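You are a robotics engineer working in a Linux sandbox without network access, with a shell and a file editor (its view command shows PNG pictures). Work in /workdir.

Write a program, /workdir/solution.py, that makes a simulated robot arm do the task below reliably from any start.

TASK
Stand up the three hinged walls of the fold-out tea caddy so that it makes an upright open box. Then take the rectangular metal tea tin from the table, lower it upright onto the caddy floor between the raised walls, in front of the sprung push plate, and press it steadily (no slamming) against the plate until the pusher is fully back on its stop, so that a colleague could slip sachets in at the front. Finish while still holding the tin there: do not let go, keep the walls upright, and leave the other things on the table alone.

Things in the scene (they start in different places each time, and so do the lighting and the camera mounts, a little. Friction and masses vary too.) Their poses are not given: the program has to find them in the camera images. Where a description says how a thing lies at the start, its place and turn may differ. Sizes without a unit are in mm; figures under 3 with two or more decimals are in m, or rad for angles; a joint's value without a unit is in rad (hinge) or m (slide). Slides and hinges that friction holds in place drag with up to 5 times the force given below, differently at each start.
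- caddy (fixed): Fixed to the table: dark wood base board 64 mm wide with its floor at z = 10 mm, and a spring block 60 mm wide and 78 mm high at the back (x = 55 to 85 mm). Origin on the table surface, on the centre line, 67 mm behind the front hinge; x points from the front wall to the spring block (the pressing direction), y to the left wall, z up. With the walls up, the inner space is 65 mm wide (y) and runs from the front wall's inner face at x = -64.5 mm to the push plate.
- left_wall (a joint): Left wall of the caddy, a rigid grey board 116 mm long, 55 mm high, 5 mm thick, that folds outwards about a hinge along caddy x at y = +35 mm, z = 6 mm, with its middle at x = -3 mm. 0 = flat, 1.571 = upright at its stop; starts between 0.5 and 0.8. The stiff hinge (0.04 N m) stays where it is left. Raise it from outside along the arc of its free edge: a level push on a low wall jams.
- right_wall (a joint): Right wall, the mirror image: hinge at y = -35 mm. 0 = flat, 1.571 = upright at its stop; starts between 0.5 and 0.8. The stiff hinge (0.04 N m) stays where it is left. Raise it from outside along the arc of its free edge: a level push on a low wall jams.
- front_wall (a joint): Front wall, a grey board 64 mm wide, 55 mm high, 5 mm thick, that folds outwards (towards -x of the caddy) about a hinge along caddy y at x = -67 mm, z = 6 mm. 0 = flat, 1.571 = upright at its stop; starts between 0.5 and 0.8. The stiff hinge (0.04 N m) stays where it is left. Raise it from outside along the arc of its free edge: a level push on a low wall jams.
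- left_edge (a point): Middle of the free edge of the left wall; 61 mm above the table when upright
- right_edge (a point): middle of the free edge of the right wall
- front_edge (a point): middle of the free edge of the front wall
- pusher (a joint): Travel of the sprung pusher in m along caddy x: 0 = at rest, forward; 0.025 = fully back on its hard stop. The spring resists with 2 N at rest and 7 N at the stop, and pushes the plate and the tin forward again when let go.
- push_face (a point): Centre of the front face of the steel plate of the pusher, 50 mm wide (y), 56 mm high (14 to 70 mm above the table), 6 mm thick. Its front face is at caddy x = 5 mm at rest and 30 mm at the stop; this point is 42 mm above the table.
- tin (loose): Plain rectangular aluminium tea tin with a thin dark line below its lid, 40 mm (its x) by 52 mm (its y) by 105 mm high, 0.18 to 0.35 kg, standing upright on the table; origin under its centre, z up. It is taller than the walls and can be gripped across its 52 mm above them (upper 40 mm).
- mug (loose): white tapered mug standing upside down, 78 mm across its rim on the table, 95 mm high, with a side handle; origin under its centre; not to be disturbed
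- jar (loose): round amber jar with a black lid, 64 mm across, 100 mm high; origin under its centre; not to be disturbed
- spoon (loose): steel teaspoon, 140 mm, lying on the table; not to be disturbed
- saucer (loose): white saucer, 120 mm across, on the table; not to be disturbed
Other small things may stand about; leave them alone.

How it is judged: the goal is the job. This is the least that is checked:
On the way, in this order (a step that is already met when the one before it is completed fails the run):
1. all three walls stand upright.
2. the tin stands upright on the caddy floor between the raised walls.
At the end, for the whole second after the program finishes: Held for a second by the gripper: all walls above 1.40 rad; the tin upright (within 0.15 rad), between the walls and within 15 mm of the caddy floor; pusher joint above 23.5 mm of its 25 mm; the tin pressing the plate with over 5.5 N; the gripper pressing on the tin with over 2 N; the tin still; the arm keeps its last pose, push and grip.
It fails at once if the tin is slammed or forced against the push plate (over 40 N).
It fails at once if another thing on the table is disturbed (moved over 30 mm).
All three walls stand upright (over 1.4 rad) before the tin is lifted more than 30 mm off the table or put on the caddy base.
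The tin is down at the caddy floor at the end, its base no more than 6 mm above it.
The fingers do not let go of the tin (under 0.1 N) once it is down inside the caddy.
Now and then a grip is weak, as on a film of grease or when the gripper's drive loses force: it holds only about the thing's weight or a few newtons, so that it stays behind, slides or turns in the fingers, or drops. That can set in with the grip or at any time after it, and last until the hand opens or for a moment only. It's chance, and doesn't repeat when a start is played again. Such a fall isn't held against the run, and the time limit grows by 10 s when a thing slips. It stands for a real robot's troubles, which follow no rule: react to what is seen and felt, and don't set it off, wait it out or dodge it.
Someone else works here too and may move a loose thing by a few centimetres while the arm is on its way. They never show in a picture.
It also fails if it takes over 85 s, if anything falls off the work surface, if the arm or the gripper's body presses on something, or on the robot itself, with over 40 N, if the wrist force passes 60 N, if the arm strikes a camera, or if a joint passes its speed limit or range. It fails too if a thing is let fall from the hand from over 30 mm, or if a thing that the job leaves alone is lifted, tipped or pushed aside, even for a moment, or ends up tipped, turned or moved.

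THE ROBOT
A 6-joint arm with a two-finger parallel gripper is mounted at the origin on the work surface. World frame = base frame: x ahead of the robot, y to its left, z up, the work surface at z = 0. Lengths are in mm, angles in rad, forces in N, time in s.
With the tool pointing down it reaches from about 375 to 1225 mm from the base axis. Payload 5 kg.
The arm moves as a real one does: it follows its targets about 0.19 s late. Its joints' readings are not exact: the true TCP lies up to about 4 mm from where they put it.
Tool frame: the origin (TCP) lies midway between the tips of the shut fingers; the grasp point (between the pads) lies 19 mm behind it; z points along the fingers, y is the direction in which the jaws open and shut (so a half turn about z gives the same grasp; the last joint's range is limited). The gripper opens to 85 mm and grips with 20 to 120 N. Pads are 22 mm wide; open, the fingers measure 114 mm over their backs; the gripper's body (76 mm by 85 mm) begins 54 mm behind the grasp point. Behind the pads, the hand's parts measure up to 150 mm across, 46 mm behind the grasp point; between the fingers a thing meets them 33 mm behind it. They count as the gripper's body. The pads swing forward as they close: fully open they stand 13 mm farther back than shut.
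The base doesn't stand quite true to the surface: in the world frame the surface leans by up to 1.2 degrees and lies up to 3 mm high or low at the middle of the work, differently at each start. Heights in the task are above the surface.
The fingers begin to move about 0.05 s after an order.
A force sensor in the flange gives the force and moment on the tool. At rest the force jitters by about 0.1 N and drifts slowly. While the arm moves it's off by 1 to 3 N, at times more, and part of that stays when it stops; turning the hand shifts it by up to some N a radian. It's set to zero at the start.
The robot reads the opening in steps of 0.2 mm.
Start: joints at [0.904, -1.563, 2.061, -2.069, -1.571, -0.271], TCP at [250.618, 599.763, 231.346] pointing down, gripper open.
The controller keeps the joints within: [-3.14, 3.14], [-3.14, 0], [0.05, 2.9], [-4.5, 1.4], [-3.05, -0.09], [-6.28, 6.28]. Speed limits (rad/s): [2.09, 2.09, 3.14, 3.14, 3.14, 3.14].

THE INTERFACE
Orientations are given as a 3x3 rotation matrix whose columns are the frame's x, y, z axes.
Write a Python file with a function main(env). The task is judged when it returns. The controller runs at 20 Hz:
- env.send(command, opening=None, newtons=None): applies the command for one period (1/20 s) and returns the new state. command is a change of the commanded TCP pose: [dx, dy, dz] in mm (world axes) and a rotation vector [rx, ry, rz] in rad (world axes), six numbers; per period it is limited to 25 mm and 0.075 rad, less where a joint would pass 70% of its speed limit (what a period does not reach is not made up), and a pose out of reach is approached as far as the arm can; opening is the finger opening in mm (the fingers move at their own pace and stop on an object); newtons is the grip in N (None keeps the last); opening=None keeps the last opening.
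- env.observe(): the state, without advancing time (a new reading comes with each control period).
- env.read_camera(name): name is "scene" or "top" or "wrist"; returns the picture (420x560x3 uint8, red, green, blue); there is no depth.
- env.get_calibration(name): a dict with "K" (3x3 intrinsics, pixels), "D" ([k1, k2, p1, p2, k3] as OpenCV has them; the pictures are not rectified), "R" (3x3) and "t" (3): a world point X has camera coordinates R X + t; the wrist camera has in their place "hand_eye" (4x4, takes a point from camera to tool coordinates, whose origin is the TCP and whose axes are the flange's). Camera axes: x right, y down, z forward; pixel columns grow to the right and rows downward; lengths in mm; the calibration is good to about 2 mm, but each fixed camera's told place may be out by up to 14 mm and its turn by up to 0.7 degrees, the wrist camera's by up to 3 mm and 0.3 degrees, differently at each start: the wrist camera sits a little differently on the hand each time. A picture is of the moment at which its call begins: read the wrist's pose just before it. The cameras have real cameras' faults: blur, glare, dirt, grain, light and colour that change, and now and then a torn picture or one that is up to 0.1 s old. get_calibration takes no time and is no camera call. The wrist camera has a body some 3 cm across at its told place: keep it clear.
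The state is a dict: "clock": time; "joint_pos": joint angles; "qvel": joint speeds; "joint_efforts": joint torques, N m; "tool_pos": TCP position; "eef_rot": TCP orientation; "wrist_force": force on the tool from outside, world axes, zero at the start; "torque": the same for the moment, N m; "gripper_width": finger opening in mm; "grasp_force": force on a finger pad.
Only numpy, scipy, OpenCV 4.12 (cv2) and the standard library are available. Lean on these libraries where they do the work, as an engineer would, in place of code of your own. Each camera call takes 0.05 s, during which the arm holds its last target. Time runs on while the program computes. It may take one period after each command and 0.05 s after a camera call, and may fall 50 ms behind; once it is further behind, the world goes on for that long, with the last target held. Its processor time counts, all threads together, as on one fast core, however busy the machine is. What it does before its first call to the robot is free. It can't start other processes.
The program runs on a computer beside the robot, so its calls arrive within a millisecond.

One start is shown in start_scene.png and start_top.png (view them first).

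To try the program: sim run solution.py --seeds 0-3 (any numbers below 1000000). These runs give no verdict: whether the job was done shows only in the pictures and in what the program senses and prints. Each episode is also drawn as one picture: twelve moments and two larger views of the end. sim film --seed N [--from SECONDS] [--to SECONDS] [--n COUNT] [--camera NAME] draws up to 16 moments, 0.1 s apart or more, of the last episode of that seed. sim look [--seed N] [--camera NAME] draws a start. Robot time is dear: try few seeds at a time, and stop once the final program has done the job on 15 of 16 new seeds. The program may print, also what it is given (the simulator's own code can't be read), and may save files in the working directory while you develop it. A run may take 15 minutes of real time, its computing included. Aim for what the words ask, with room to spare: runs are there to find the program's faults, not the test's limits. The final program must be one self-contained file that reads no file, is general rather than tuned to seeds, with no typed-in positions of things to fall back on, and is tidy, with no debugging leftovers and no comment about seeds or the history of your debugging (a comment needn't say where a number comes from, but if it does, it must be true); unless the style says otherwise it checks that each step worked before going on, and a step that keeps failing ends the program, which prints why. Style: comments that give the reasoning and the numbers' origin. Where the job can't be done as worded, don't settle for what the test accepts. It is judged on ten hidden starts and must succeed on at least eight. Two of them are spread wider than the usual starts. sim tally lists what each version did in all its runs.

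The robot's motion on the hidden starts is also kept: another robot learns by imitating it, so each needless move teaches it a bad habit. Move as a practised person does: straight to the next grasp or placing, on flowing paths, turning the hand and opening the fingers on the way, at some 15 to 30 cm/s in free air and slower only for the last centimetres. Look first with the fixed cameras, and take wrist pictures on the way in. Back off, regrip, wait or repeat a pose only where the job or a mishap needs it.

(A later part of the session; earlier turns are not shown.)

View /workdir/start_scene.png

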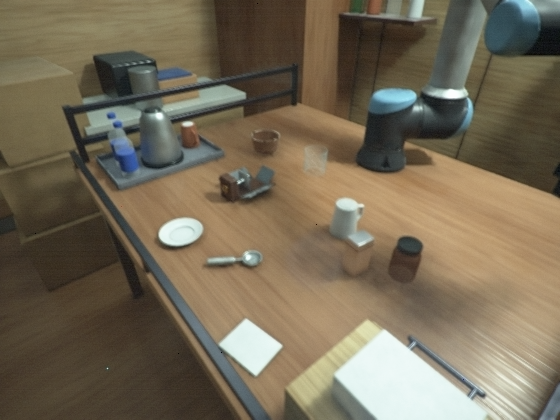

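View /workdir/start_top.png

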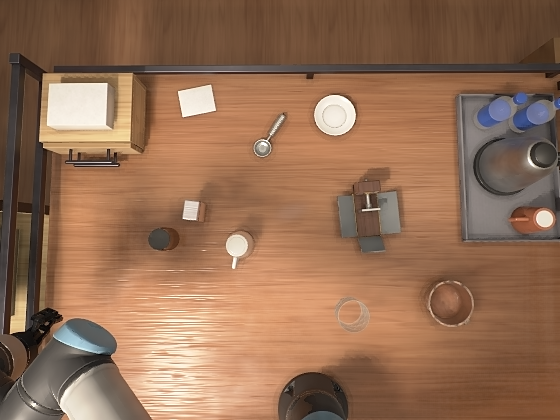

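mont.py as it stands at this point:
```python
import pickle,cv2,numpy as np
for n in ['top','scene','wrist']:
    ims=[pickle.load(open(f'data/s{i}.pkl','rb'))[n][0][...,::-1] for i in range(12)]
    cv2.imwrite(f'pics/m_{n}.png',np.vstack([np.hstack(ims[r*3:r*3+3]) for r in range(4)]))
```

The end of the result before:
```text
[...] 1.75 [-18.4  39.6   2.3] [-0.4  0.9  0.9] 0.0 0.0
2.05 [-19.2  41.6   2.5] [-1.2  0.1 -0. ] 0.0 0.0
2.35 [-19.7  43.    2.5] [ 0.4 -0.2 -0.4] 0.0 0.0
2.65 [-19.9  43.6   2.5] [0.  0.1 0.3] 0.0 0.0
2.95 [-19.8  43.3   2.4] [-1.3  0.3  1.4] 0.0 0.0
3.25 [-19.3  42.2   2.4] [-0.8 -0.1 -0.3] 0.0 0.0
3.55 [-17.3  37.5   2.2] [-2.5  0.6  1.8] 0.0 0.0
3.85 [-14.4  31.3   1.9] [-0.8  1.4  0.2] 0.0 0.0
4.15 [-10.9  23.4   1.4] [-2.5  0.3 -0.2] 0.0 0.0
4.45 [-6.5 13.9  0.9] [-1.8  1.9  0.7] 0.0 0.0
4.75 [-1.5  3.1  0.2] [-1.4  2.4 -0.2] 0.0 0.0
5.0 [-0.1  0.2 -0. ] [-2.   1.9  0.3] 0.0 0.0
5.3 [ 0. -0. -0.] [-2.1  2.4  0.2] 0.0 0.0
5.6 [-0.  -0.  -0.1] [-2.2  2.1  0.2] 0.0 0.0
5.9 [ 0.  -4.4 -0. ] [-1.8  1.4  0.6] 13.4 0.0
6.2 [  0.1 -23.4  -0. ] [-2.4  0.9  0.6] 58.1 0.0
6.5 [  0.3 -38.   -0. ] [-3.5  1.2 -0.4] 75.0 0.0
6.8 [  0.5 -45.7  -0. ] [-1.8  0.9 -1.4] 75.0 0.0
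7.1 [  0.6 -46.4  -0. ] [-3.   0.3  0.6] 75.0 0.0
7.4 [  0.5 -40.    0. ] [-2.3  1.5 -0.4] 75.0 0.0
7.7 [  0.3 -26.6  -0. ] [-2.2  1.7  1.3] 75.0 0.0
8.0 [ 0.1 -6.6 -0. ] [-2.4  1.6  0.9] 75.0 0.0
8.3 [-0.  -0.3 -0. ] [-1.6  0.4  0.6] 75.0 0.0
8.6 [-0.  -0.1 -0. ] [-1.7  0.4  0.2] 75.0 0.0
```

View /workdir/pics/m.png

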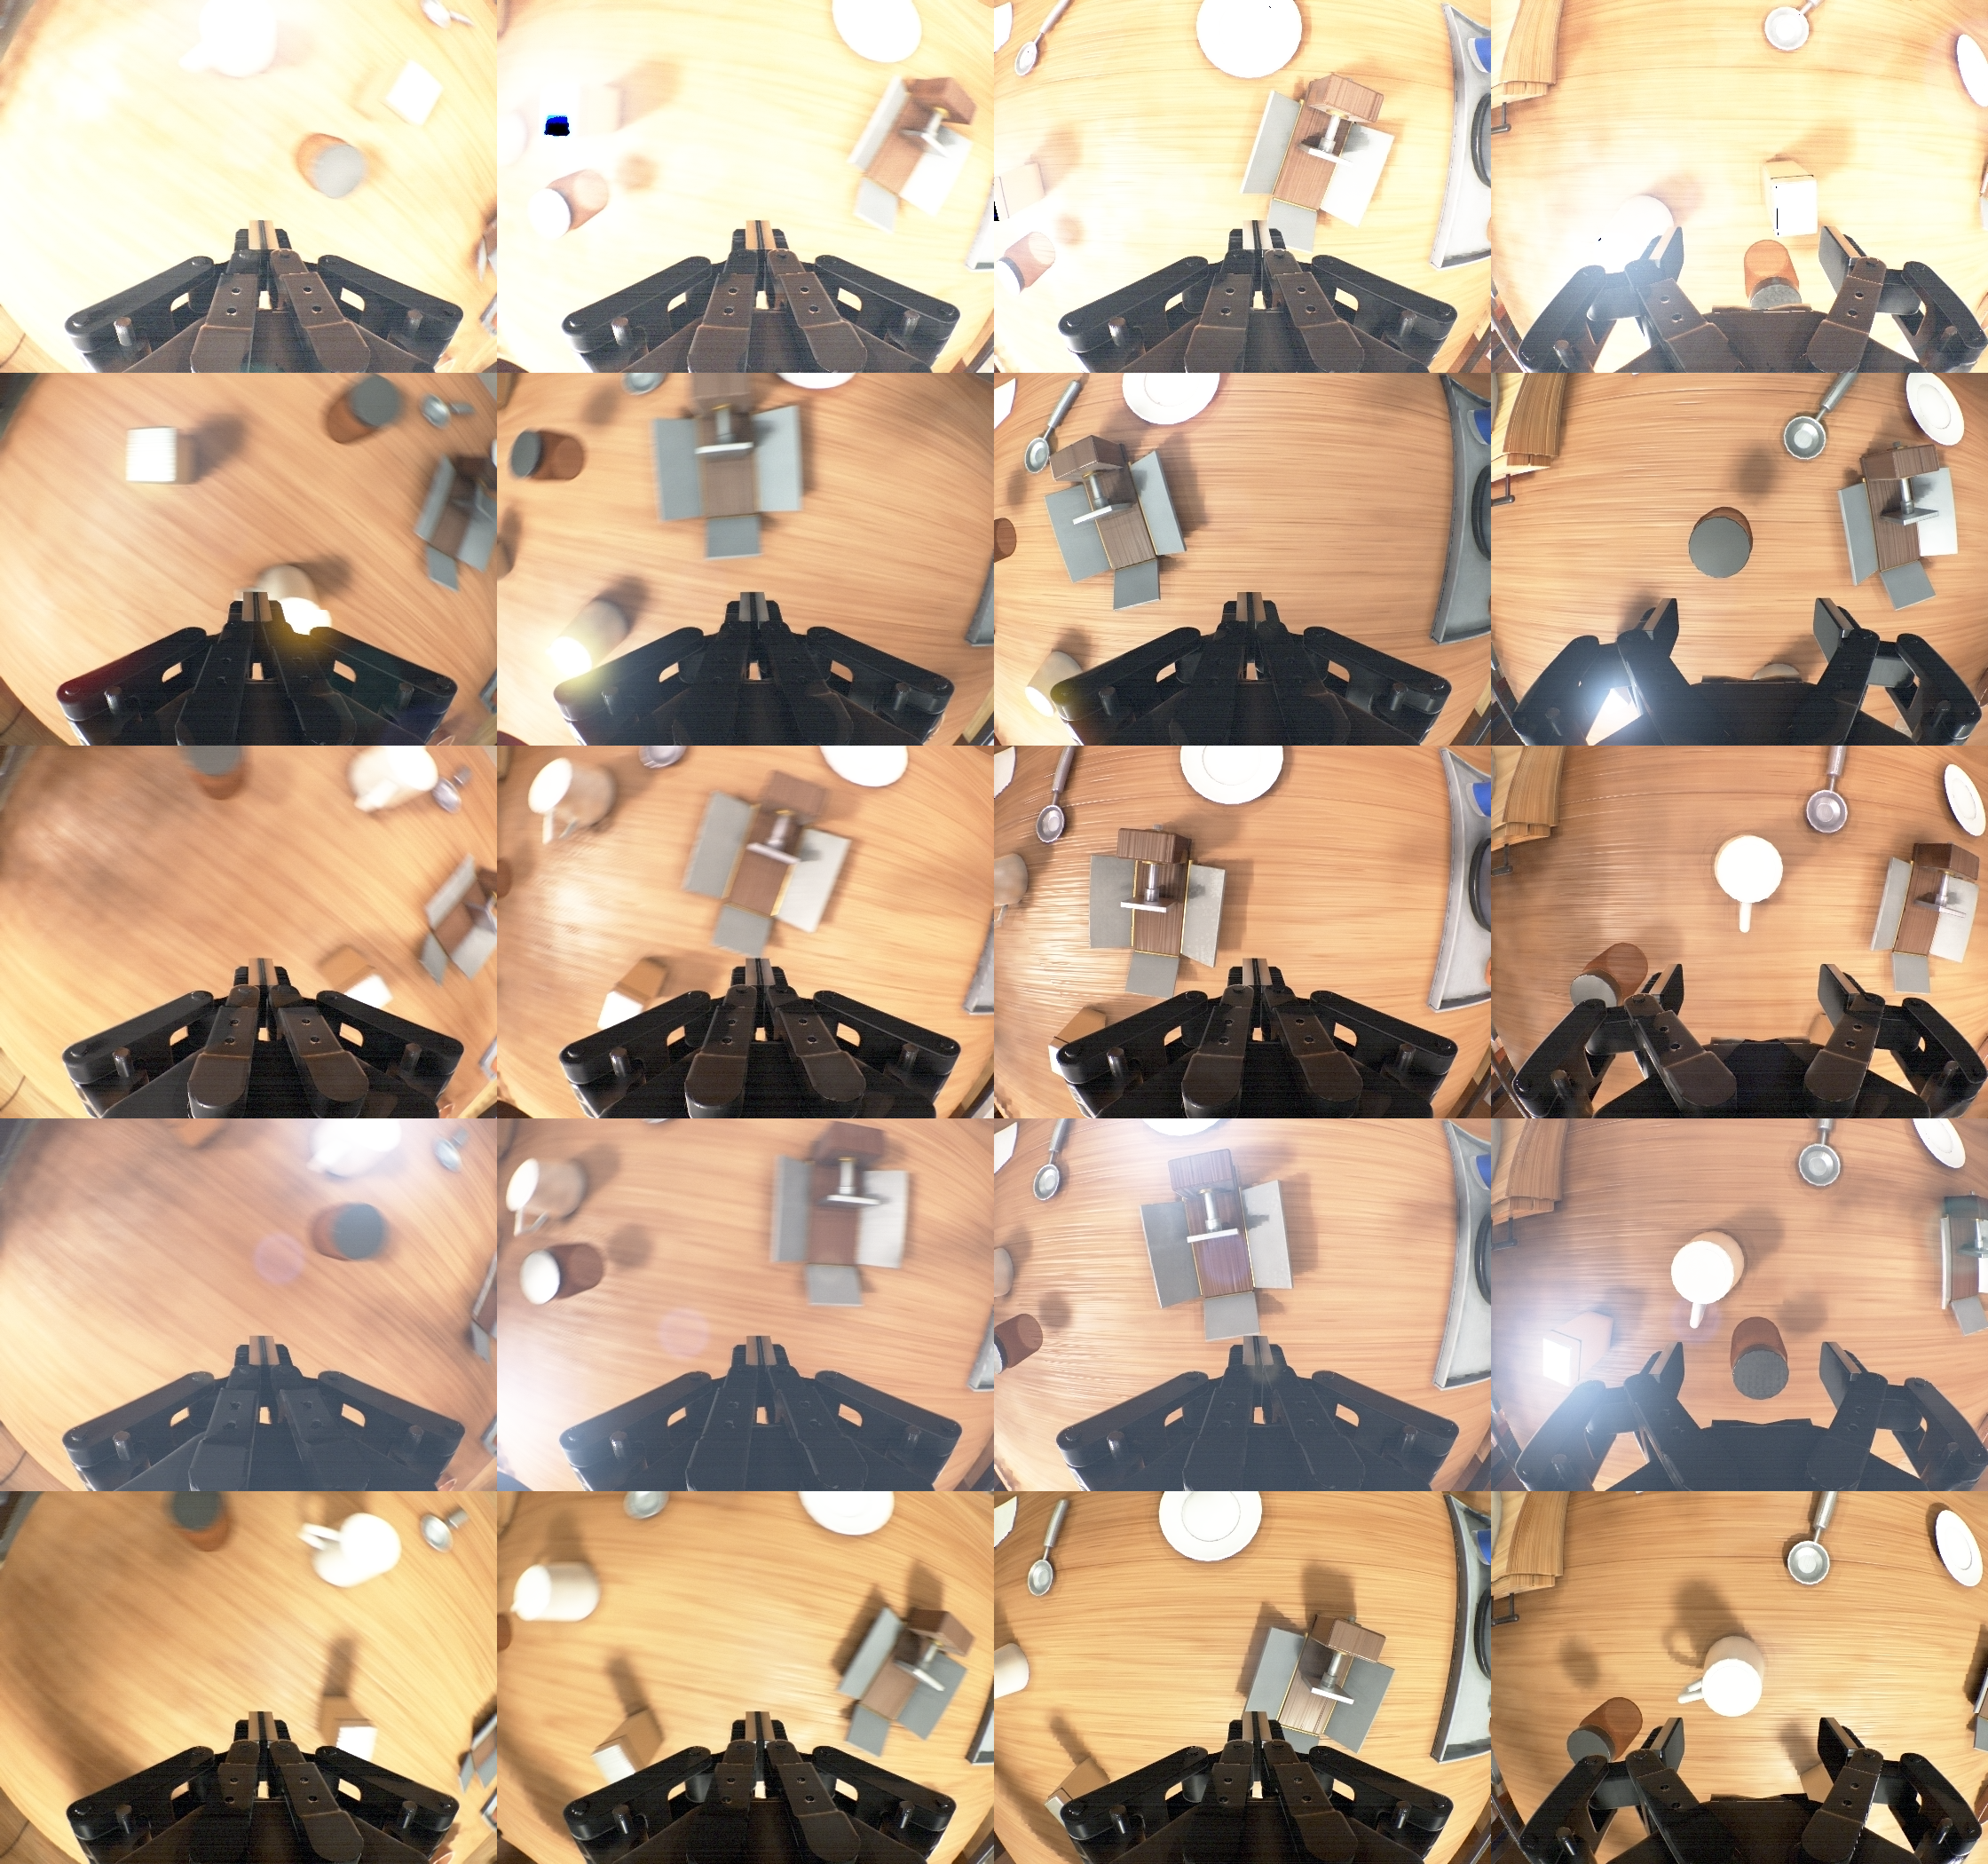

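```bash
cd /workdir; python3 - <<'E'
import pickle,cv2,numpy as np,os
L=lambda i:pickle.load(open(f'data/fly{i}.pkl','rb'))
z=lambda im,x,y:cv2.resize(im[y:y+260,x:x+260,::-1],None,fx=3.4,fy=3.4,interpolation=cv2.INTER_CUBIC)
a=z(L(5)['frames'][17][1],80,70);b=z(L(0)['frames'][17][1],240,60);c=z(L(0)['frames'][-1][1],190,130);d=z(L(11)['frames'][17][1],240,100)
cv2.imwrite('pics/m.png',np.vstack([np.hstack([a,b]),np.hstack([c,d])]))
E
```

View /workdir/pics/m.png

View /workdir/pics/film_18_1.png

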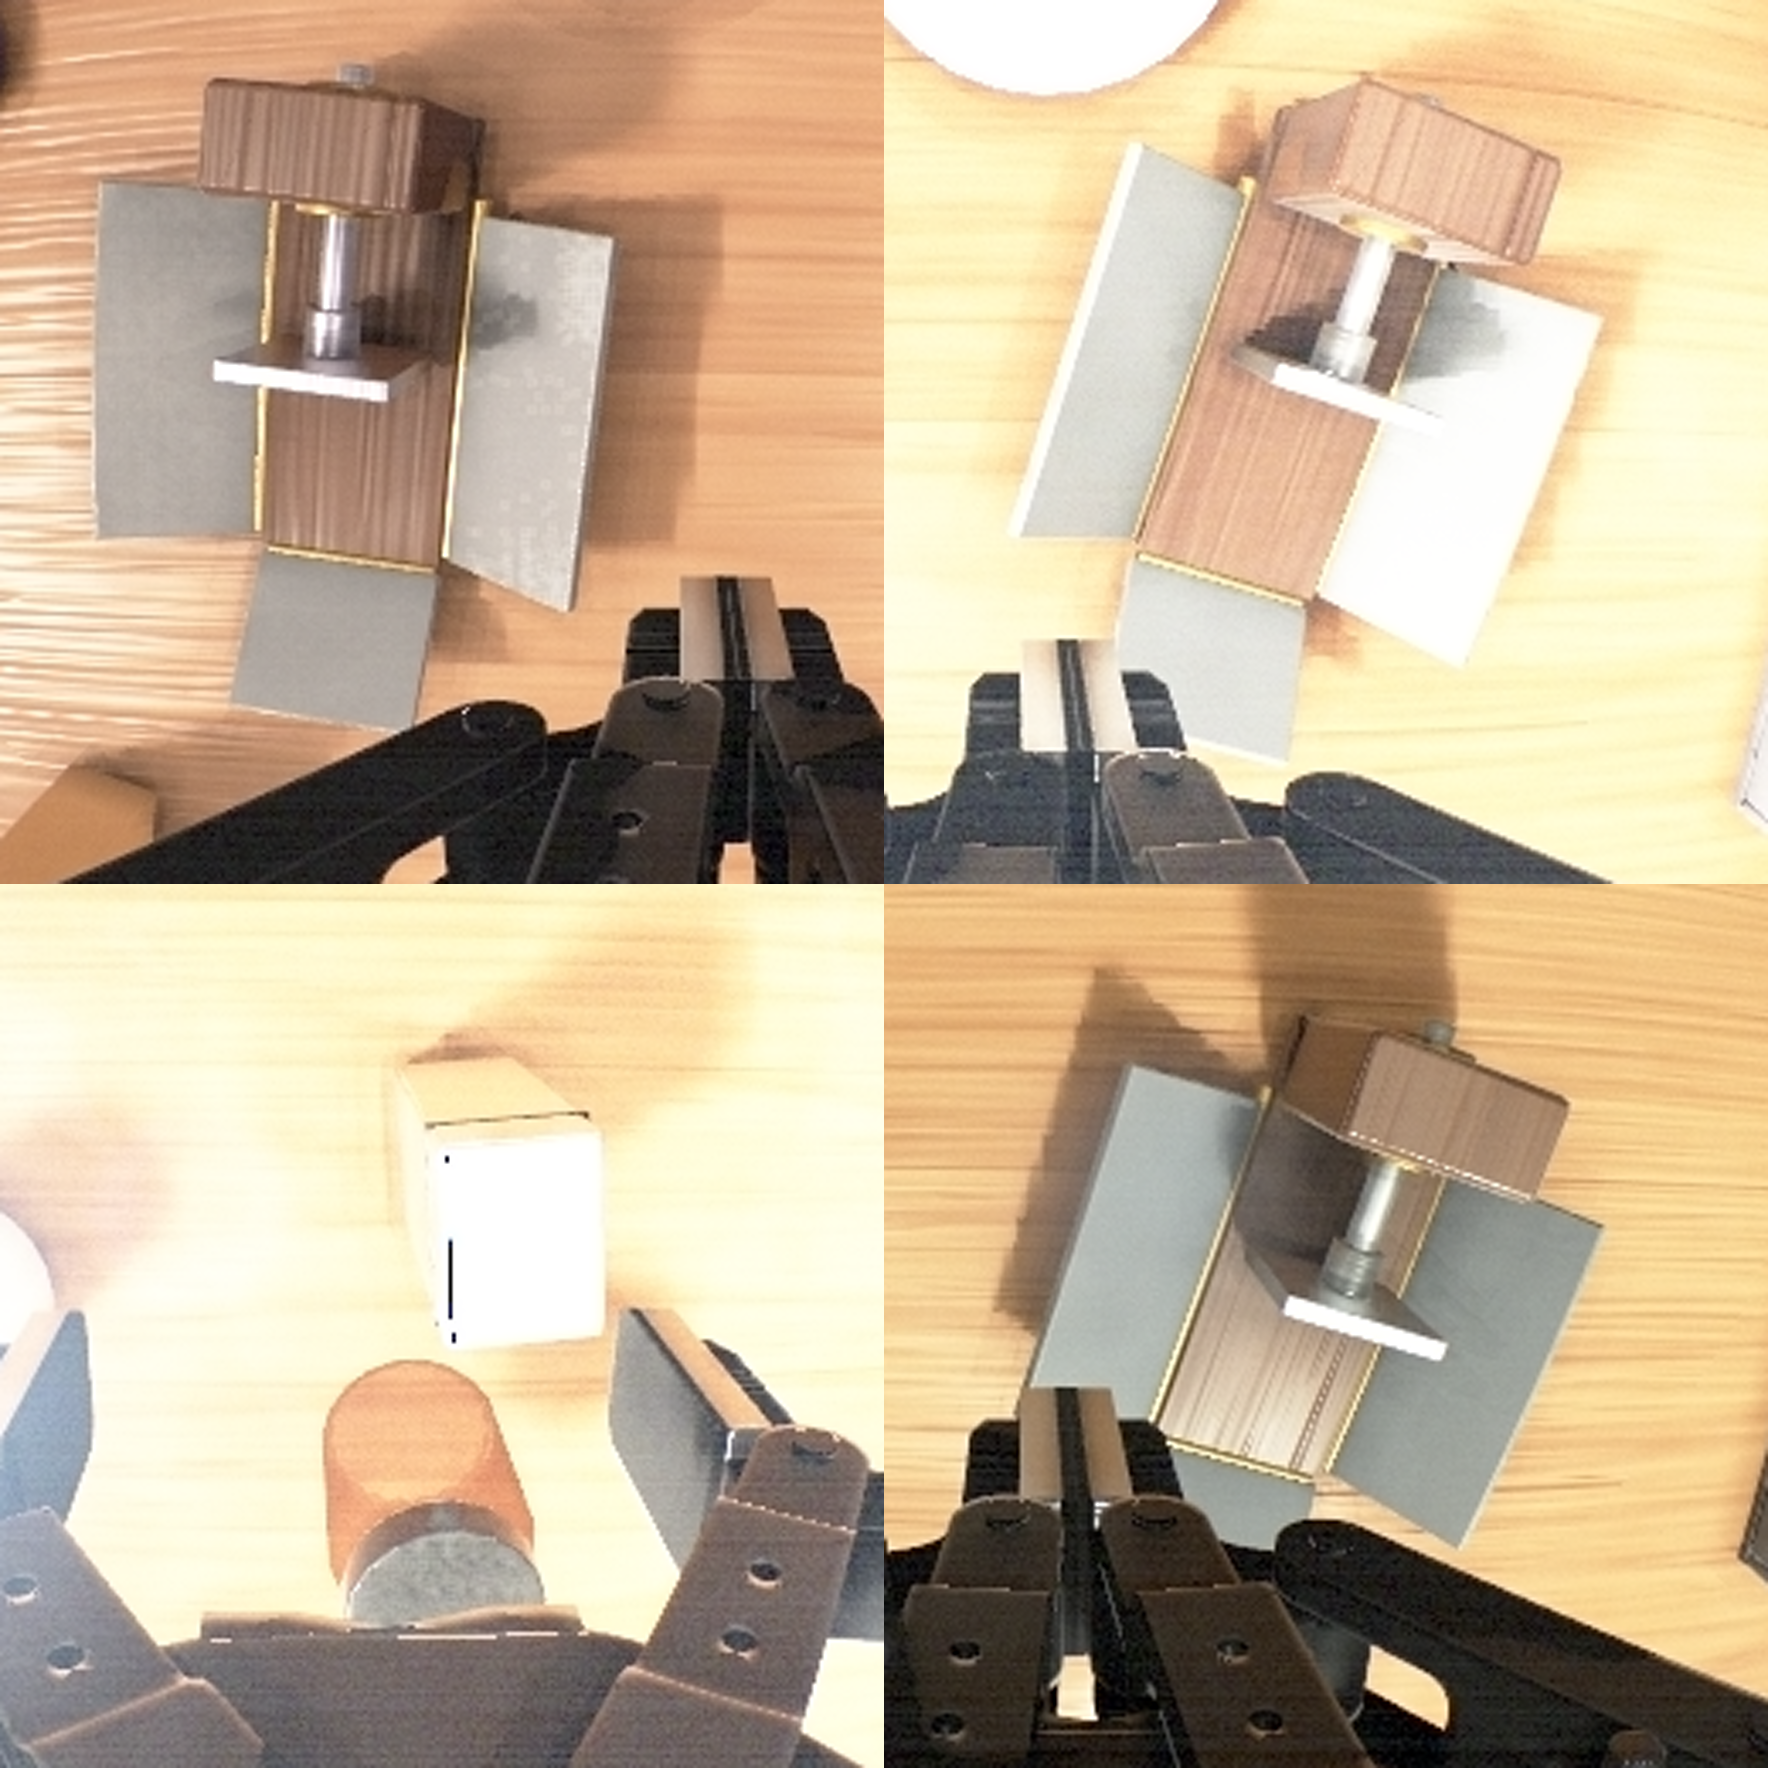

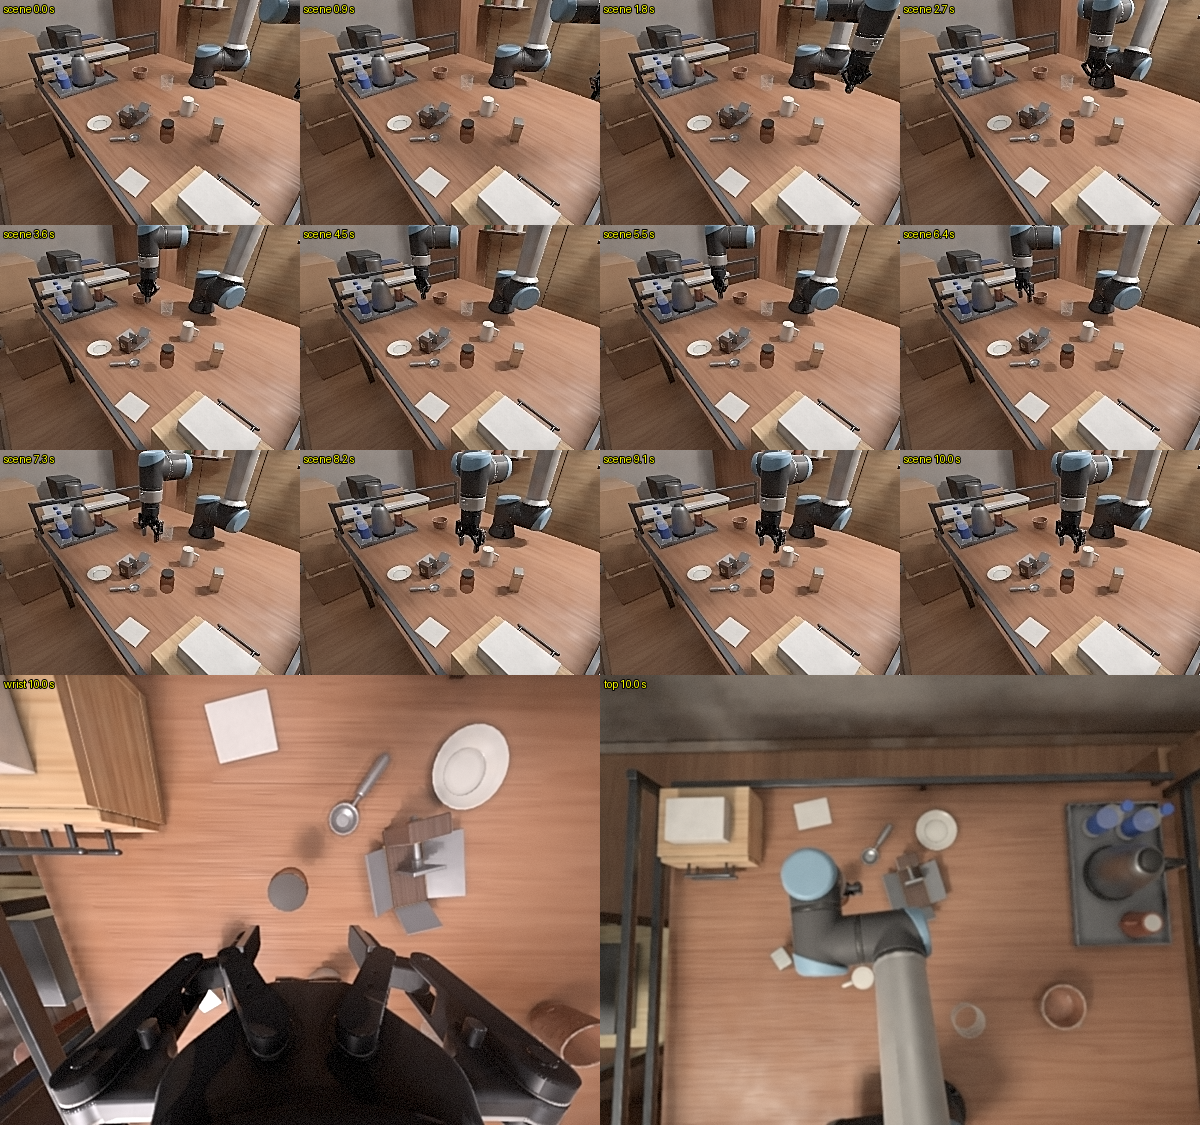

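```bash
cd /workdir; cat > vis.py <<'E'
import itertools

import cv2
import numpy as np
from scipy.spatial.transform import Rotation

cv2.setNumThreads(1)

# ---- Geometry from the task description (mm, rad) ----
TIN = np.array([40.0, 52.0, 105.0])
FLOOR_Z = 10.0
WALL_HEIGHT, WALL_HALF_THICK, HINGE_Z = 55.0, 2.5, 6.0
UPRIGHT = np.pi / 2
PLATE_X, PUSHER_TRAVEL, FRONT_INNER_X = 5.0, 25.0, -64.5
# Per wall: middle of the hinge, outward direction, length along the hinge.
WALLS = {
    "front": (np.array([-67.0, 0, HINGE_Z]), np.array([-1.0, 0, 0]), 64.0),
    "right": (np.array([-3.0, -35, HINGE_Z]), np.array([0, -1.0, 0]), 116.0),
    "left": (np.array([-3.0, 35, HINGE_Z]), np.array([0, 1.0, 0]), 116.0),
}
UP = np.array([0, 0, 1.0])


def rot_z(angle):
    c, s = np.cos(angle), np.sin(angle)
    return np.array([[c, -s, 0], [s, c, 0], [0, 0, 1.0]])


def wrap(angle, period=2 * np.pi):
    return (angle + period / 2) % period - period / 2


# ---------------------------------------------------------------- vision

class View:
    """A picture with the pose of the camera that took it."""

    def __init__(self, image, calibration, state=None):
        self.K, self.D = np.asarray(calibration["K"]), np.asarray(calibration["D"])
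        self.free = np.ones(image.shape[:2], np.uint8)
        if state is None:
            self.R, self.t = np.asarray(calibration["R"]), np.asarray(calibration["t"])
            self.eye = -self.R.T @ self.t
        else:
            hand_eye = np.asarray(calibration["hand_eye"])
            self.R = (state["eef_rot"] @ hand_eye[:3, :3]).T
            self.eye = state["tool_pos"] + state["eef_rot"] @ hand_eye[:3, 3]
            self.t = -self.R @ self.eye
            self._mask_hand(state)
        # Logarithms make an edge equally strong in light and shade; the added
        # 25 grey levels keep the grain of dark parts from being blown up.
        log = np.log(cv2.GaussianBlur(image.astype(np.float32), (0, 0), 0.7) + 25)
        # Walls and lid are greyer (less red, more blue) than the wood under
        # any lighting, whereas shadows and wood grain barely change the hue.
        self.grey = log[..., 2] - log[..., 0]
        self.light = log[..., 1].copy()

    def _mask_hand(self, state):
        """Blank the hand; its outline is taken from wrist pictures, with a margin."""
        half = state["gripper_width"] / 2
        tip = 3 - 13 * (half / 42.5) ** 3
        parts = [[(16, -60, -76), (16, 60, -76), (45, 80, -105), (45, -80, -105)]]
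        for side in (-1, 1):
            finger = [(13, half - 2, tip), (13, half + 11, tip), (-13, half - 2, tip),
                      (16, half + 19, tip - 18), (-13, half - 2, -45), (20, half - 2, -45),
                      (20, half + 19, -45)]
            links = [(20, half - 2, tip - 38), (19, half + 27, tip - 36), (22, 80, -92),
                     (45, 80, -105), (45, 0, -105), (22, 0, -80)]
            parts += [np.array(p) * (1, side, 1) for p in (finger, links)]
        for part in parts:
            world = state["tool_pos"] + np.array(part, float) @ state["eef_rot"].T
            cv2.fillConvexPoly(self.free, cv2.convexHull(self.project(world).astype(np.int32)), 0)

    def project(self, points):
        """Pixels of world points (any leading shape)."""
        cam = points @ self.R.T + self.t
        depth = np.maximum(cam[..., 2], 1.0)
        x, y = cam[..., 0] / depth, cam[..., 1] / depth
        k1, k2, p1, p2, k3 = self.D
        r2 = np.minimum(x * x + y * y, 4.0)  # far outside the picture the polynomial is void
        gain = 1 + r2 * (k1 + r2 * (k2 + r2 * k3))
        u = x * gain + 2 * p1 * x * y + p2 * (r2 + 2 * x * x)
        v = y * gain + 2 * p2 * x * y + p1 * (r2 + 2 * y * y)
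        return np.stack([self.K[0, 0] * u + self.K[0, 2], self.K[1, 1] * v + self.K[1, 2]], -1)

    def sample(self, channel, pixels):
        return cv2.remap(channel, pixels.astype(np.float32), None, cv2.INTER_LINEAR,
                         borderMode=cv2.BORDER_REPLICATE)

    def sees(self, pixels):
        return cv2.remap(self.free, pixels.astype(np.float32), None, cv2.INTER_NEAREST) > 0


class Box:
    """A cuboid of a model; `grey` says whether it is greyer than the table."""

    def __init__(self, centre, axes, size, grey=True, open_face=None):
        self.centre, self.axes, self.half = np.asarray(centre, float), axes, np.array(size) / 2
        self.grey = grey
        self.open_face = open_face  # (axis, sign) of a face whose edges are not used

    def world(self, unit):
        return self.centre + (unit * self.half) @ self.axes.T

    def outline(self, eye, spacing):
        """Silhouette samples in unit coordinates, and the edge axis of each."""
        local = (eye - self.centre) @ self.axes
        points, along = [], []
        for k in range(3):
            i, j = (k + 1) % 3, (k + 2) % 3
            count = int(2 * self.half[k] / spacing)
            for si, sj in itertools.product((-1, 1), repeat=2):
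                silhouette = (si * local[i] > self.half[i]) != (sj * local[j] > self.half[j])
                if silhouette and self.open_face not in ((i, si), (j, sj)):
                    unit = np.zeros((count, 3))
                    unit[:, i], unit[:, j] = si, sj
                    unit[:, k] = (2 * np.arange(count) + 1 - count) / (count + 0.5)
                    points.append(unit)
                    along += [k] * count
        return np.vstack(points), np.array(along, int)

    def hides(self, eye, points):
        """Slab test: does the box lie between the eye and each point?"""
        start = (eye - self.centre) @ self.axes
        ray = (points - eye) @ self.axes + 1e-9
        a, b = (-self.half - start) / ray, (self.half - start) / ray
        enter, leave = np.minimum(a, b).max(1), np.maximum(a, b).min(1)
        return (enter < leave) & (enter < 1)


def caddy_model(p):
    """p = x, y, z, yaw and the angles of the front, right and left wall."""
    turn = rot_z(p[3])
    boxes = []
    for (hinge, out, length), angle in zip(WALLS.values(), p[4:]):
        rise = out * np.cos(angle) + UP * np.sin(angle)
        normal = UP * np.cos(angle) - out * np.sin(angle)
        axes = np.column_stack([(-out[1], out[0], 0), rise, normal])
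        boxes.append(Box(p[:3] + turn @ (hinge + rise * WALL_HEIGHT / 2), turn @ axes,
                         (length, WALL_HEIGHT, 2 * WALL_HALF_THICK), open_face=(1, -1)))
    # The steel plate mirrors the wood, except on top; the block is wood itself.
    boxes.append(Box(p[:3] + turn @ (PLATE_X + 3, 0, 69.9), turn, (6, 50, 0.2)))
    boxes.append(Box(p[:3] + turn @ (70, 0, 44), turn, (30, 60, 68), False, (2, -1)))
    return boxes


def lid_model(p):
    """p = x, y, z (of the tin's foot) and yaw. The sides mirror the table: only the lid shows."""
    return [Box(p[:3] + TIN[2] * UP, rot_z(p[3]), (TIN[0], TIN[1], 0.02))]


def visible_outline(boxes, eye, spacing):
    """Unhidden silhouette samples: per box the unit coordinates, and for all the
    world points, the edge directions and the centre of the box they belong to."""
    units, points, tangents, centres = [], [], [], []
    for box in boxes:
        unit, along = box.outline(eye, spacing)
        world = box.world(unit)
        keep = np.ones(len(unit), bool)
        for other in boxes:
            if other is not box:
                keep &= ~other.hides(eye, world)
        units.append(unit[keep])
        points.append(world[keep])
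        tangents.append(box.axes.T[along[keep]])
        centres.append(np.tile(box.centre, (keep.sum(), 1)))
    return units, np.vstack(points), np.vstack(tangents), np.vstack(centres)


def inward_normals(points, ahead, inside):
    """Unit normals (2-D) of edges running from `points` to `ahead`, facing `inside`."""
    tangent = ahead - points
    tangent /= np.linalg.norm(tangent, axis=1, keepdims=True) + 1e-9
    normal = tangent[:, ::-1] * (1, -1)
    return normal * np.where(((inside - points) * normal).sum(1) < 0, -1, 1)[:, None]


class EdgeMap:
    """A picture laid flat on a level plane, as evidence for edges of each direction."""

    BINS = 24

    def __init__(self, view, centre, half_size, z, cell):
        self.view, self.z, self.cell = view, z, cell
        self.centre = np.asarray(centre[:2], float)
        self.xs, self.ys = (c + cell * np.arange(-(h // cell), h // cell + 1)
                            for c, h in zip(self.centre, half_size))
        grid = np.stack(np.broadcast_arrays(self.xs[:, None], self.ys, z), -1)
        pixels = view.project(grid)
        flat = cv2.GaussianBlur(view.sample(view.grey, pixels), (0, 0), 0.7)
        gx, gy = cv2.Sobel(flat, -1, 0, 1), cv2.Sobel(flat, -1, 1, 0)
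        size, self.direction = cv2.cartToPolar(gx, gy)
        seen = cv2.erode(view.sees(pixels).astype(np.uint8), None)
        size *= seen
        # An edge counts against the contrast around it, so glare doesn't hide it.
        level = 1.5 * cv2.blur(size, (int(90 / cell),) * 2) + 0.04
        self.weight = size ** 2 / (size ** 2 + level ** 2)
        self.pad = int(130 / cell)
        self.layers = {}

    def layer(self, k):
        if k not in self.layers:
            agree = np.maximum(np.cos(self.direction - np.float32(2 * np.pi * k / self.BINS)), 0)
            for _ in range(3):
                agree *= agree  # cos^8: half the vote is lost at 24 degrees
            self.layers[k] = np.pad((100 * agree * self.weight).astype(np.int16), self.pad)
        return self.layers[k]

    def votes(self, offsets, normals):
        """Share (0..1) of an outline that is found, for each place of its origin."""
        total = np.zeros(self.weight.shape, np.int16)
        cells = np.rint(offsets / self.cell).astype(int) + self.pad
        bins = np.rint(np.arctan2(normals[:, 1], normals[:, 0]) * self.BINS / (2 * np.pi))
        for (i, j), k in zip(cells, bins.astype(int) % self.BINS):
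            total += self.layer(k)[i:i + total.shape[0], j:j + total.shape[1]]
        return total.astype(np.float32) / (100 * len(cells))

    def model_votes(self, model, p, spacing):
        """Votes for the grey parts of a model, drawn as it would look in the map's middle."""
        eye = self.view.eye
        boxes = [b for b in model(np.r_[self.centre, p[2:]]) if b.grey]
        _, points, tangents, centres = visible_outline(boxes, eye, spacing)
        points, ahead, inside = (
            (eye + (q - eye) * (self.z - eye[2]) / (q[:, 2:] - eye[2]))[:, :2] - self.centre
            for q in (points, points + tangents, centres))
        return self.votes(points, inward_normals(points, ahead, inside))

    def disc_votes(self, radius):
        angle = np.linspace(0, 2 * np.pi, 32, endpoint=False)
        ring = np.column_stack([np.cos(angle), np.sin(angle)])
        return self.votes(radius * ring, -ring)

    def pose(self, scores, p, yaws):
        """The best of a (yaw, x, y) stack of scores, as model parameters, and its score."""
        k, i, j = np.unravel_index(scores.argmax(), scores.shape)
        return np.r_[self.xs[i], self.ys[j], p[2], yaws[k], p[4:]], scores[k, i, j]


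def fit_edges(view, model, start, prior, sigma, reaches):
    """Pull a model's outline onto the picture's edges (robust Gauss-Newton).

    `reaches` is the search range in pixels for each round. Returns the
    parameters and, per box, the share of its outline that lies on an edge."""
    p = np.array(start, float)
    for reach in reaches:
        boxes = model(p)
        units, points, tangents, centres = visible_outline(boxes, view.eye, 4.0)
        owner = np.repeat(np.arange(len(boxes)), [len(u) for u in units])
        pixels = view.project(points)
        normal = inward_normals(pixels, view.project(points + tangents), view.project(centres))
        steps = np.arange(-reach - 2, reach + 2.1, 0.5)
        line = pixels[:, None] + steps[:, None] * normal[:, None]
        usable = view.sees(line).all(1)
        if usable.sum() < 12:
            return p, np.zeros(len(boxes))
        slopes = []
        for channel in (view.grey, view.light):
            # Averaging along the edge beats down the grain.
            profile = sum(view.sample(channel, line + s * normal[:, None, ::-1] * (1, -1))
                          for s in (-2, 0, 2)) / 3
            slopes.append(profile[:, 4:] - profile[:, :-4])
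        steps = steps[2:-2]
        is_grey = np.array([b.grey for b in boxes])[owner][:, None]
        hue = np.where(is_grey, np.maximum(slopes[0], 0), np.abs(slopes[0]))
        strength = hue + 0.25 * np.minimum(np.abs(slopes[1]), 0.1 + 2 * hue)
        best = (strength * np.exp(-0.5 * (steps / (reach + 1)) ** 2))[:, 1:-1].argmax(1) + 1
        before, peak, after = (strength[np.arange(len(best)), best + d] for d in (-1, 0, 1))
        bend = np.minimum(before - 2 * peak + after, -1e-6)
        shift = steps[best] + 0.5 * np.clip(0.5 * (before - after) / bend, -1, 1)
        level = 0.3 * np.percentile(peak[usable], 70) + 0.01
        trust = usable * peak ** 2 / (peak ** 2 + level ** 2)

        jacobian = np.empty((len(points), len(p)))
        for k, nudge in enumerate(1e-3 * np.eye(len(p))):
            moved = np.vstack([b.world(u) for b, u in zip(model(p + nudge), units)])
            jacobian[:, k] = ((view.project(moved) - pixels) * normal).sum(1) / 1e-3
        step = np.zeros(len(p))
        for scale in np.geomspace(reach, max(0.7, reach / 4), 5):
            # Neighbouring samples share their errors: each counts as 2 px uncertain.
            weight = trust / (1 + ((shift - jacobian @ step) / scale) ** 2) ** 2 / 2.0 ** 2
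            step = np.linalg.solve((jacobian.T * weight) @ jacobian + np.diag(sigma ** -2.0),
                                   jacobian.T @ (weight * shift) + (prior - p) / sigma ** 2)
        p += step
    found = trust * (np.abs(shift - jacobian @ step) < 1.5)
    count = np.bincount(owner, usable, len(boxes))
    # A box that is mostly out of sight gets no credit for the little that shows.
    full = np.bincount(owner, minlength=len(boxes))
    return p, np.bincount(owner, found, len(boxes)) / np.maximum(count, 0.6 * full + 1)


# The table in front of the arm, as far as a hand pointing down works on it.
WORK_CENTRE, WORK_HALF = (620.0, 0.0), (330.0, 560.0)
# Each fixed camera may be out by 14 mm and 0.7 degrees (15 mm at the table).
CAMERA_SLACK = 28.0
WALL_START = 0.65


def spread(scores, cell):
    """Let each score stand for its neighbourhood, to match cameras that disagree."""
    disc = cv2.getStructuringElement(cv2.MORPH_RECT, (2 * int(CAMERA_SLACK / cell) + 1,) * 2)
    return np.array([cv2.dilate(s, disc) for s in scores])


def caddy_scores(edges, p, yaws):
    return np.array([edges.model_votes(caddy_model, np.r_[p[:3], yaw, p[4:]], 9.0) for yaw in yaws])


def tin_scores(edges, p, yaws):
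    """Votes for the lid, less what a round top (mug, jar) explains at the same place."""
    scores = np.array([edges.model_votes(lid_model, np.r_[p[:3], yaw], 5.0) for yaw in yaws])
    discs = np.max([edges.disc_votes(r) for r in (27, 30, 33, 36)], 0)
    return scores - 0.5 * cv2.dilate(discs, np.ones((2 * int(8 / edges.cell) + 1,) * 2))


def survey(views, scorer, p, yaws, z, cell):
    """Best pose over the whole table from the fixed cameras (top, scene)."""
    maps = [EdgeMap(v, WORK_CENTRE, WORK_HALF, z, cell) for v in views]
    top, scene = (scorer(m, p, yaws) for m in maps)
    # The top camera places things better, so the scene camera leads only
    # where it sees clearly more.
    options = [maps[0].pose(top + spread(scene, cell), p, yaws),
               maps[0].pose(0.7 * scene + spread(top, cell), p, yaws)]
    return max(options, key=lambda option: option[1])
E
cat > t1.py <<'E'
import pickle,time,sys
from vis import *
np.set_printoptions(precision=2,suppress=True,linewidth=200)
def draw(im,v,model,p,s=1,col=(0,255,0)):
    _,pts,_,_=visible_outline(model(p),v.eye,4.)
    for q in v.project(pts): cv2.circle(im,tuple(np.int32((q+.5)*s)),1,col,-1)
if __name__=='__main__':
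  out=[]
  for i in range(12):
    d=pickle.load(open(f'data/s{i}.pkl','rb'))
    t=time.process_time()
    ims=[np.mean(d[n],0) for n in('top','scene')]
    vs=[View(im,d[n+'_cal']) for im,n in zip(ims,('top','scene'))]
    p0=np.r_[0,0,0,0,.65,.65,.65];cy=np.radians(np.arange(-180,180,8));ty=np.radians(np.arange(-90,90,12))
    c,cs=survey(vs,caddy_scores,p0,cy,30,5.);t1=time.process_time()
    n,ns=survey(vs,tin_scores,np.zeros(4),ty,105,3.);t2=time.process_time()
    print(i,c[:4],round(cs,2),n,round(ns,2),round(t1-t,2),round(t2-t1,2))
    for v in vs:
        o=[]
        for sc,p,y,z,ce in((caddy_scores,p0,cy,30,5.),(tin_scores,np.zeros(4),ty,105,3.)):
            m=EdgeMap(v,WORK_CENTRE,WORK_HALF,z,ce);S=sc(m,p,y);q,s=m.pose(S,p,y)
            S[:,np.hypot(m.xs[:,None]-q[0],m.ys-q[1])<60]=0
            o+=[q[[0,1,3]],round(s,2),round(S.max(),2),'|']
        print('    ',*o)
    im=d['top'][0][...,::-1].copy();draw(im,vs[0],caddy_model,c);draw(im,vs[0],lid_model,n,col=(255,0,0));out.append(im[80:300,100:460])
  cv2.imwrite('pics/m.png',np.vstack([np.hstack(out[r*4:r*4+4]) for r in range(3)]))
E
python3 t1.py
```

View /workdir/pics/m.png

```text
0 [ 625.   -210.      0.     -0.35] 0.92 [593.   189.     0.    -1.57] 0.71 0.18 0.07
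     [ 625.   -210.     -0.35] 0.55 0.26 | [593.   189.    -1.57] 0.44 0.4 |
     [ 595.   -215.     -0.21] 0.37 0.27 | [707.   513.    -1.57] 0.29 0.27 |
1 [625.    50.     0.     0.21] 0.96 [428.   408.     0.    -0.94] 0.81 0.15 0.07
     [625.    50.     0.21] 0.57 0.26 | [428.   408.    -0.94] 0.46 0.38 |
     [650.    50.     0.35] 0.42 0.26 | [458.   396.    -0.94] 0.36 0.3 |
2 [ 690.   -165.      0.     -0.21] 0.88 [605.   270.     0.     0.73] 0.61 0.13 0.07
     [ 690.   -170.     -0.21] 0.57 0.27 | [605.   270.     0.73] 0.43 0.38 |
     [ 680.   -135.     -0.21] 0.43 0.26 | [719.   528.    -1.57] 0.3 0.29 |
3 [ 535.   -115.      0.      0.07] 0.93 [647.   288.     0.     0.52] 0.78 0.14 0.06
     [ 535.   -115.      0.07] 0.62 0.26 | [647.   288.     0.52] 0.49 0.44 |
     [540.   -85.     0.21] 0.32 0.24 | [722.   528.    -1.57] 0.31 0.29 |
4 [615.   -80.     0.    -0.21] 0.92 [638.  207.    0.   -0.1] 0.66 0.16 0.07
     [615.   -80.    -0.21] 0.57 0.26 | [638.  207.   -0.1] 0.49 0.4 |
     [600.   -95.    -0.07] 0.37 0.23 | [710.   519.    -1.57] 0.29 0.28 |
5 [605.   -10.     0.    -0.07] 0.87 [422.   111.     0.     1.36] 0.63 0.16 0.07
     [605.   -10.    -0.07] 0.54 0.27 | [422.   111.     1.36] 0.48 0.42 |
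     [605.   -15.     0.07] 0.34 0.27 | [722.   516.    -1.57] 0.3 0.29 |
6 [ 595.   -150.      0.     -0.07] 0.98 [491.   336.     0.    -1.36] 0.77 0.12 0.06
     [ 595.   -150.     -0.07] 0.61 0.27 | [491.   336.    -1.36] 0.44 0.38 |
     [ 605.   -150.     -0.07] 0.37 0.26 | [500.   339.    -1.36] 0.33 0.29 |
7 [ 655.   -150.      0.     -0.21] 0.84 [557.   135.     0.     0.73] 0.6 0.12 0.06
     [ 655.   -150.     -0.21] 0.56 0.27 | [ 560.  -120.    -0.1] 0.43 0.39 |
     [ 640.   -125.     -0.07] 0.32 0.24 | [707.   525.    -1.57] 0.31 0.28 |
8 [585.   -15.     0.     0.21] 0.78 [491.   261.     0.    -1.36] 0.68 0.13 0.05
     [585.   -15.     0.21] 0.55 0.26 | [491.   261.    -1.36] 0.42 0.4 |
     [870.   -75.     1.61] 0.24 0.22 | [545.   291.    -0.94] 0.35 0.29 |
9 [665.   -85.     0.     0.21] 0.88 [551.   441.     0.     1.36] 0.71 0.13 0.06
     [665.   -85.     0.21] 0.5 0.26 | [551.   441.     1.36] 0.46 0.37 |
     [645.   -80.     0.21] 0.39 0.26 | [722.   528.    -1.57] 0.3 0.29 |
10 [ 565.   -195.      0.     -0.21] 0.94 [434.   123.     0.     1.15] 0.65 0.16 0.07
     [ 565.   -195.     -0.21] 0.61 0.26 | [434.   123.     1.15] 0.49 0.39 |
     [ 560.   -180.     -0.07] 0.36 0.27 | [722.   528.    -1.57] 0.29 0.28 |
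11 [ 555.   -205.      0.     -0.21] 0.59 [401.   117.     0.    -0.94] 0.73 0.16 0.08
     [ 555.   -205.     -0.21] 0.29 0.25 | [401.   117.    -0.94] 0.44 0.28 |
     [ 565.   -205.     -0.21] 0.31 0.23 | [722.   516.    -1.57] 0.31 0.29 |
```

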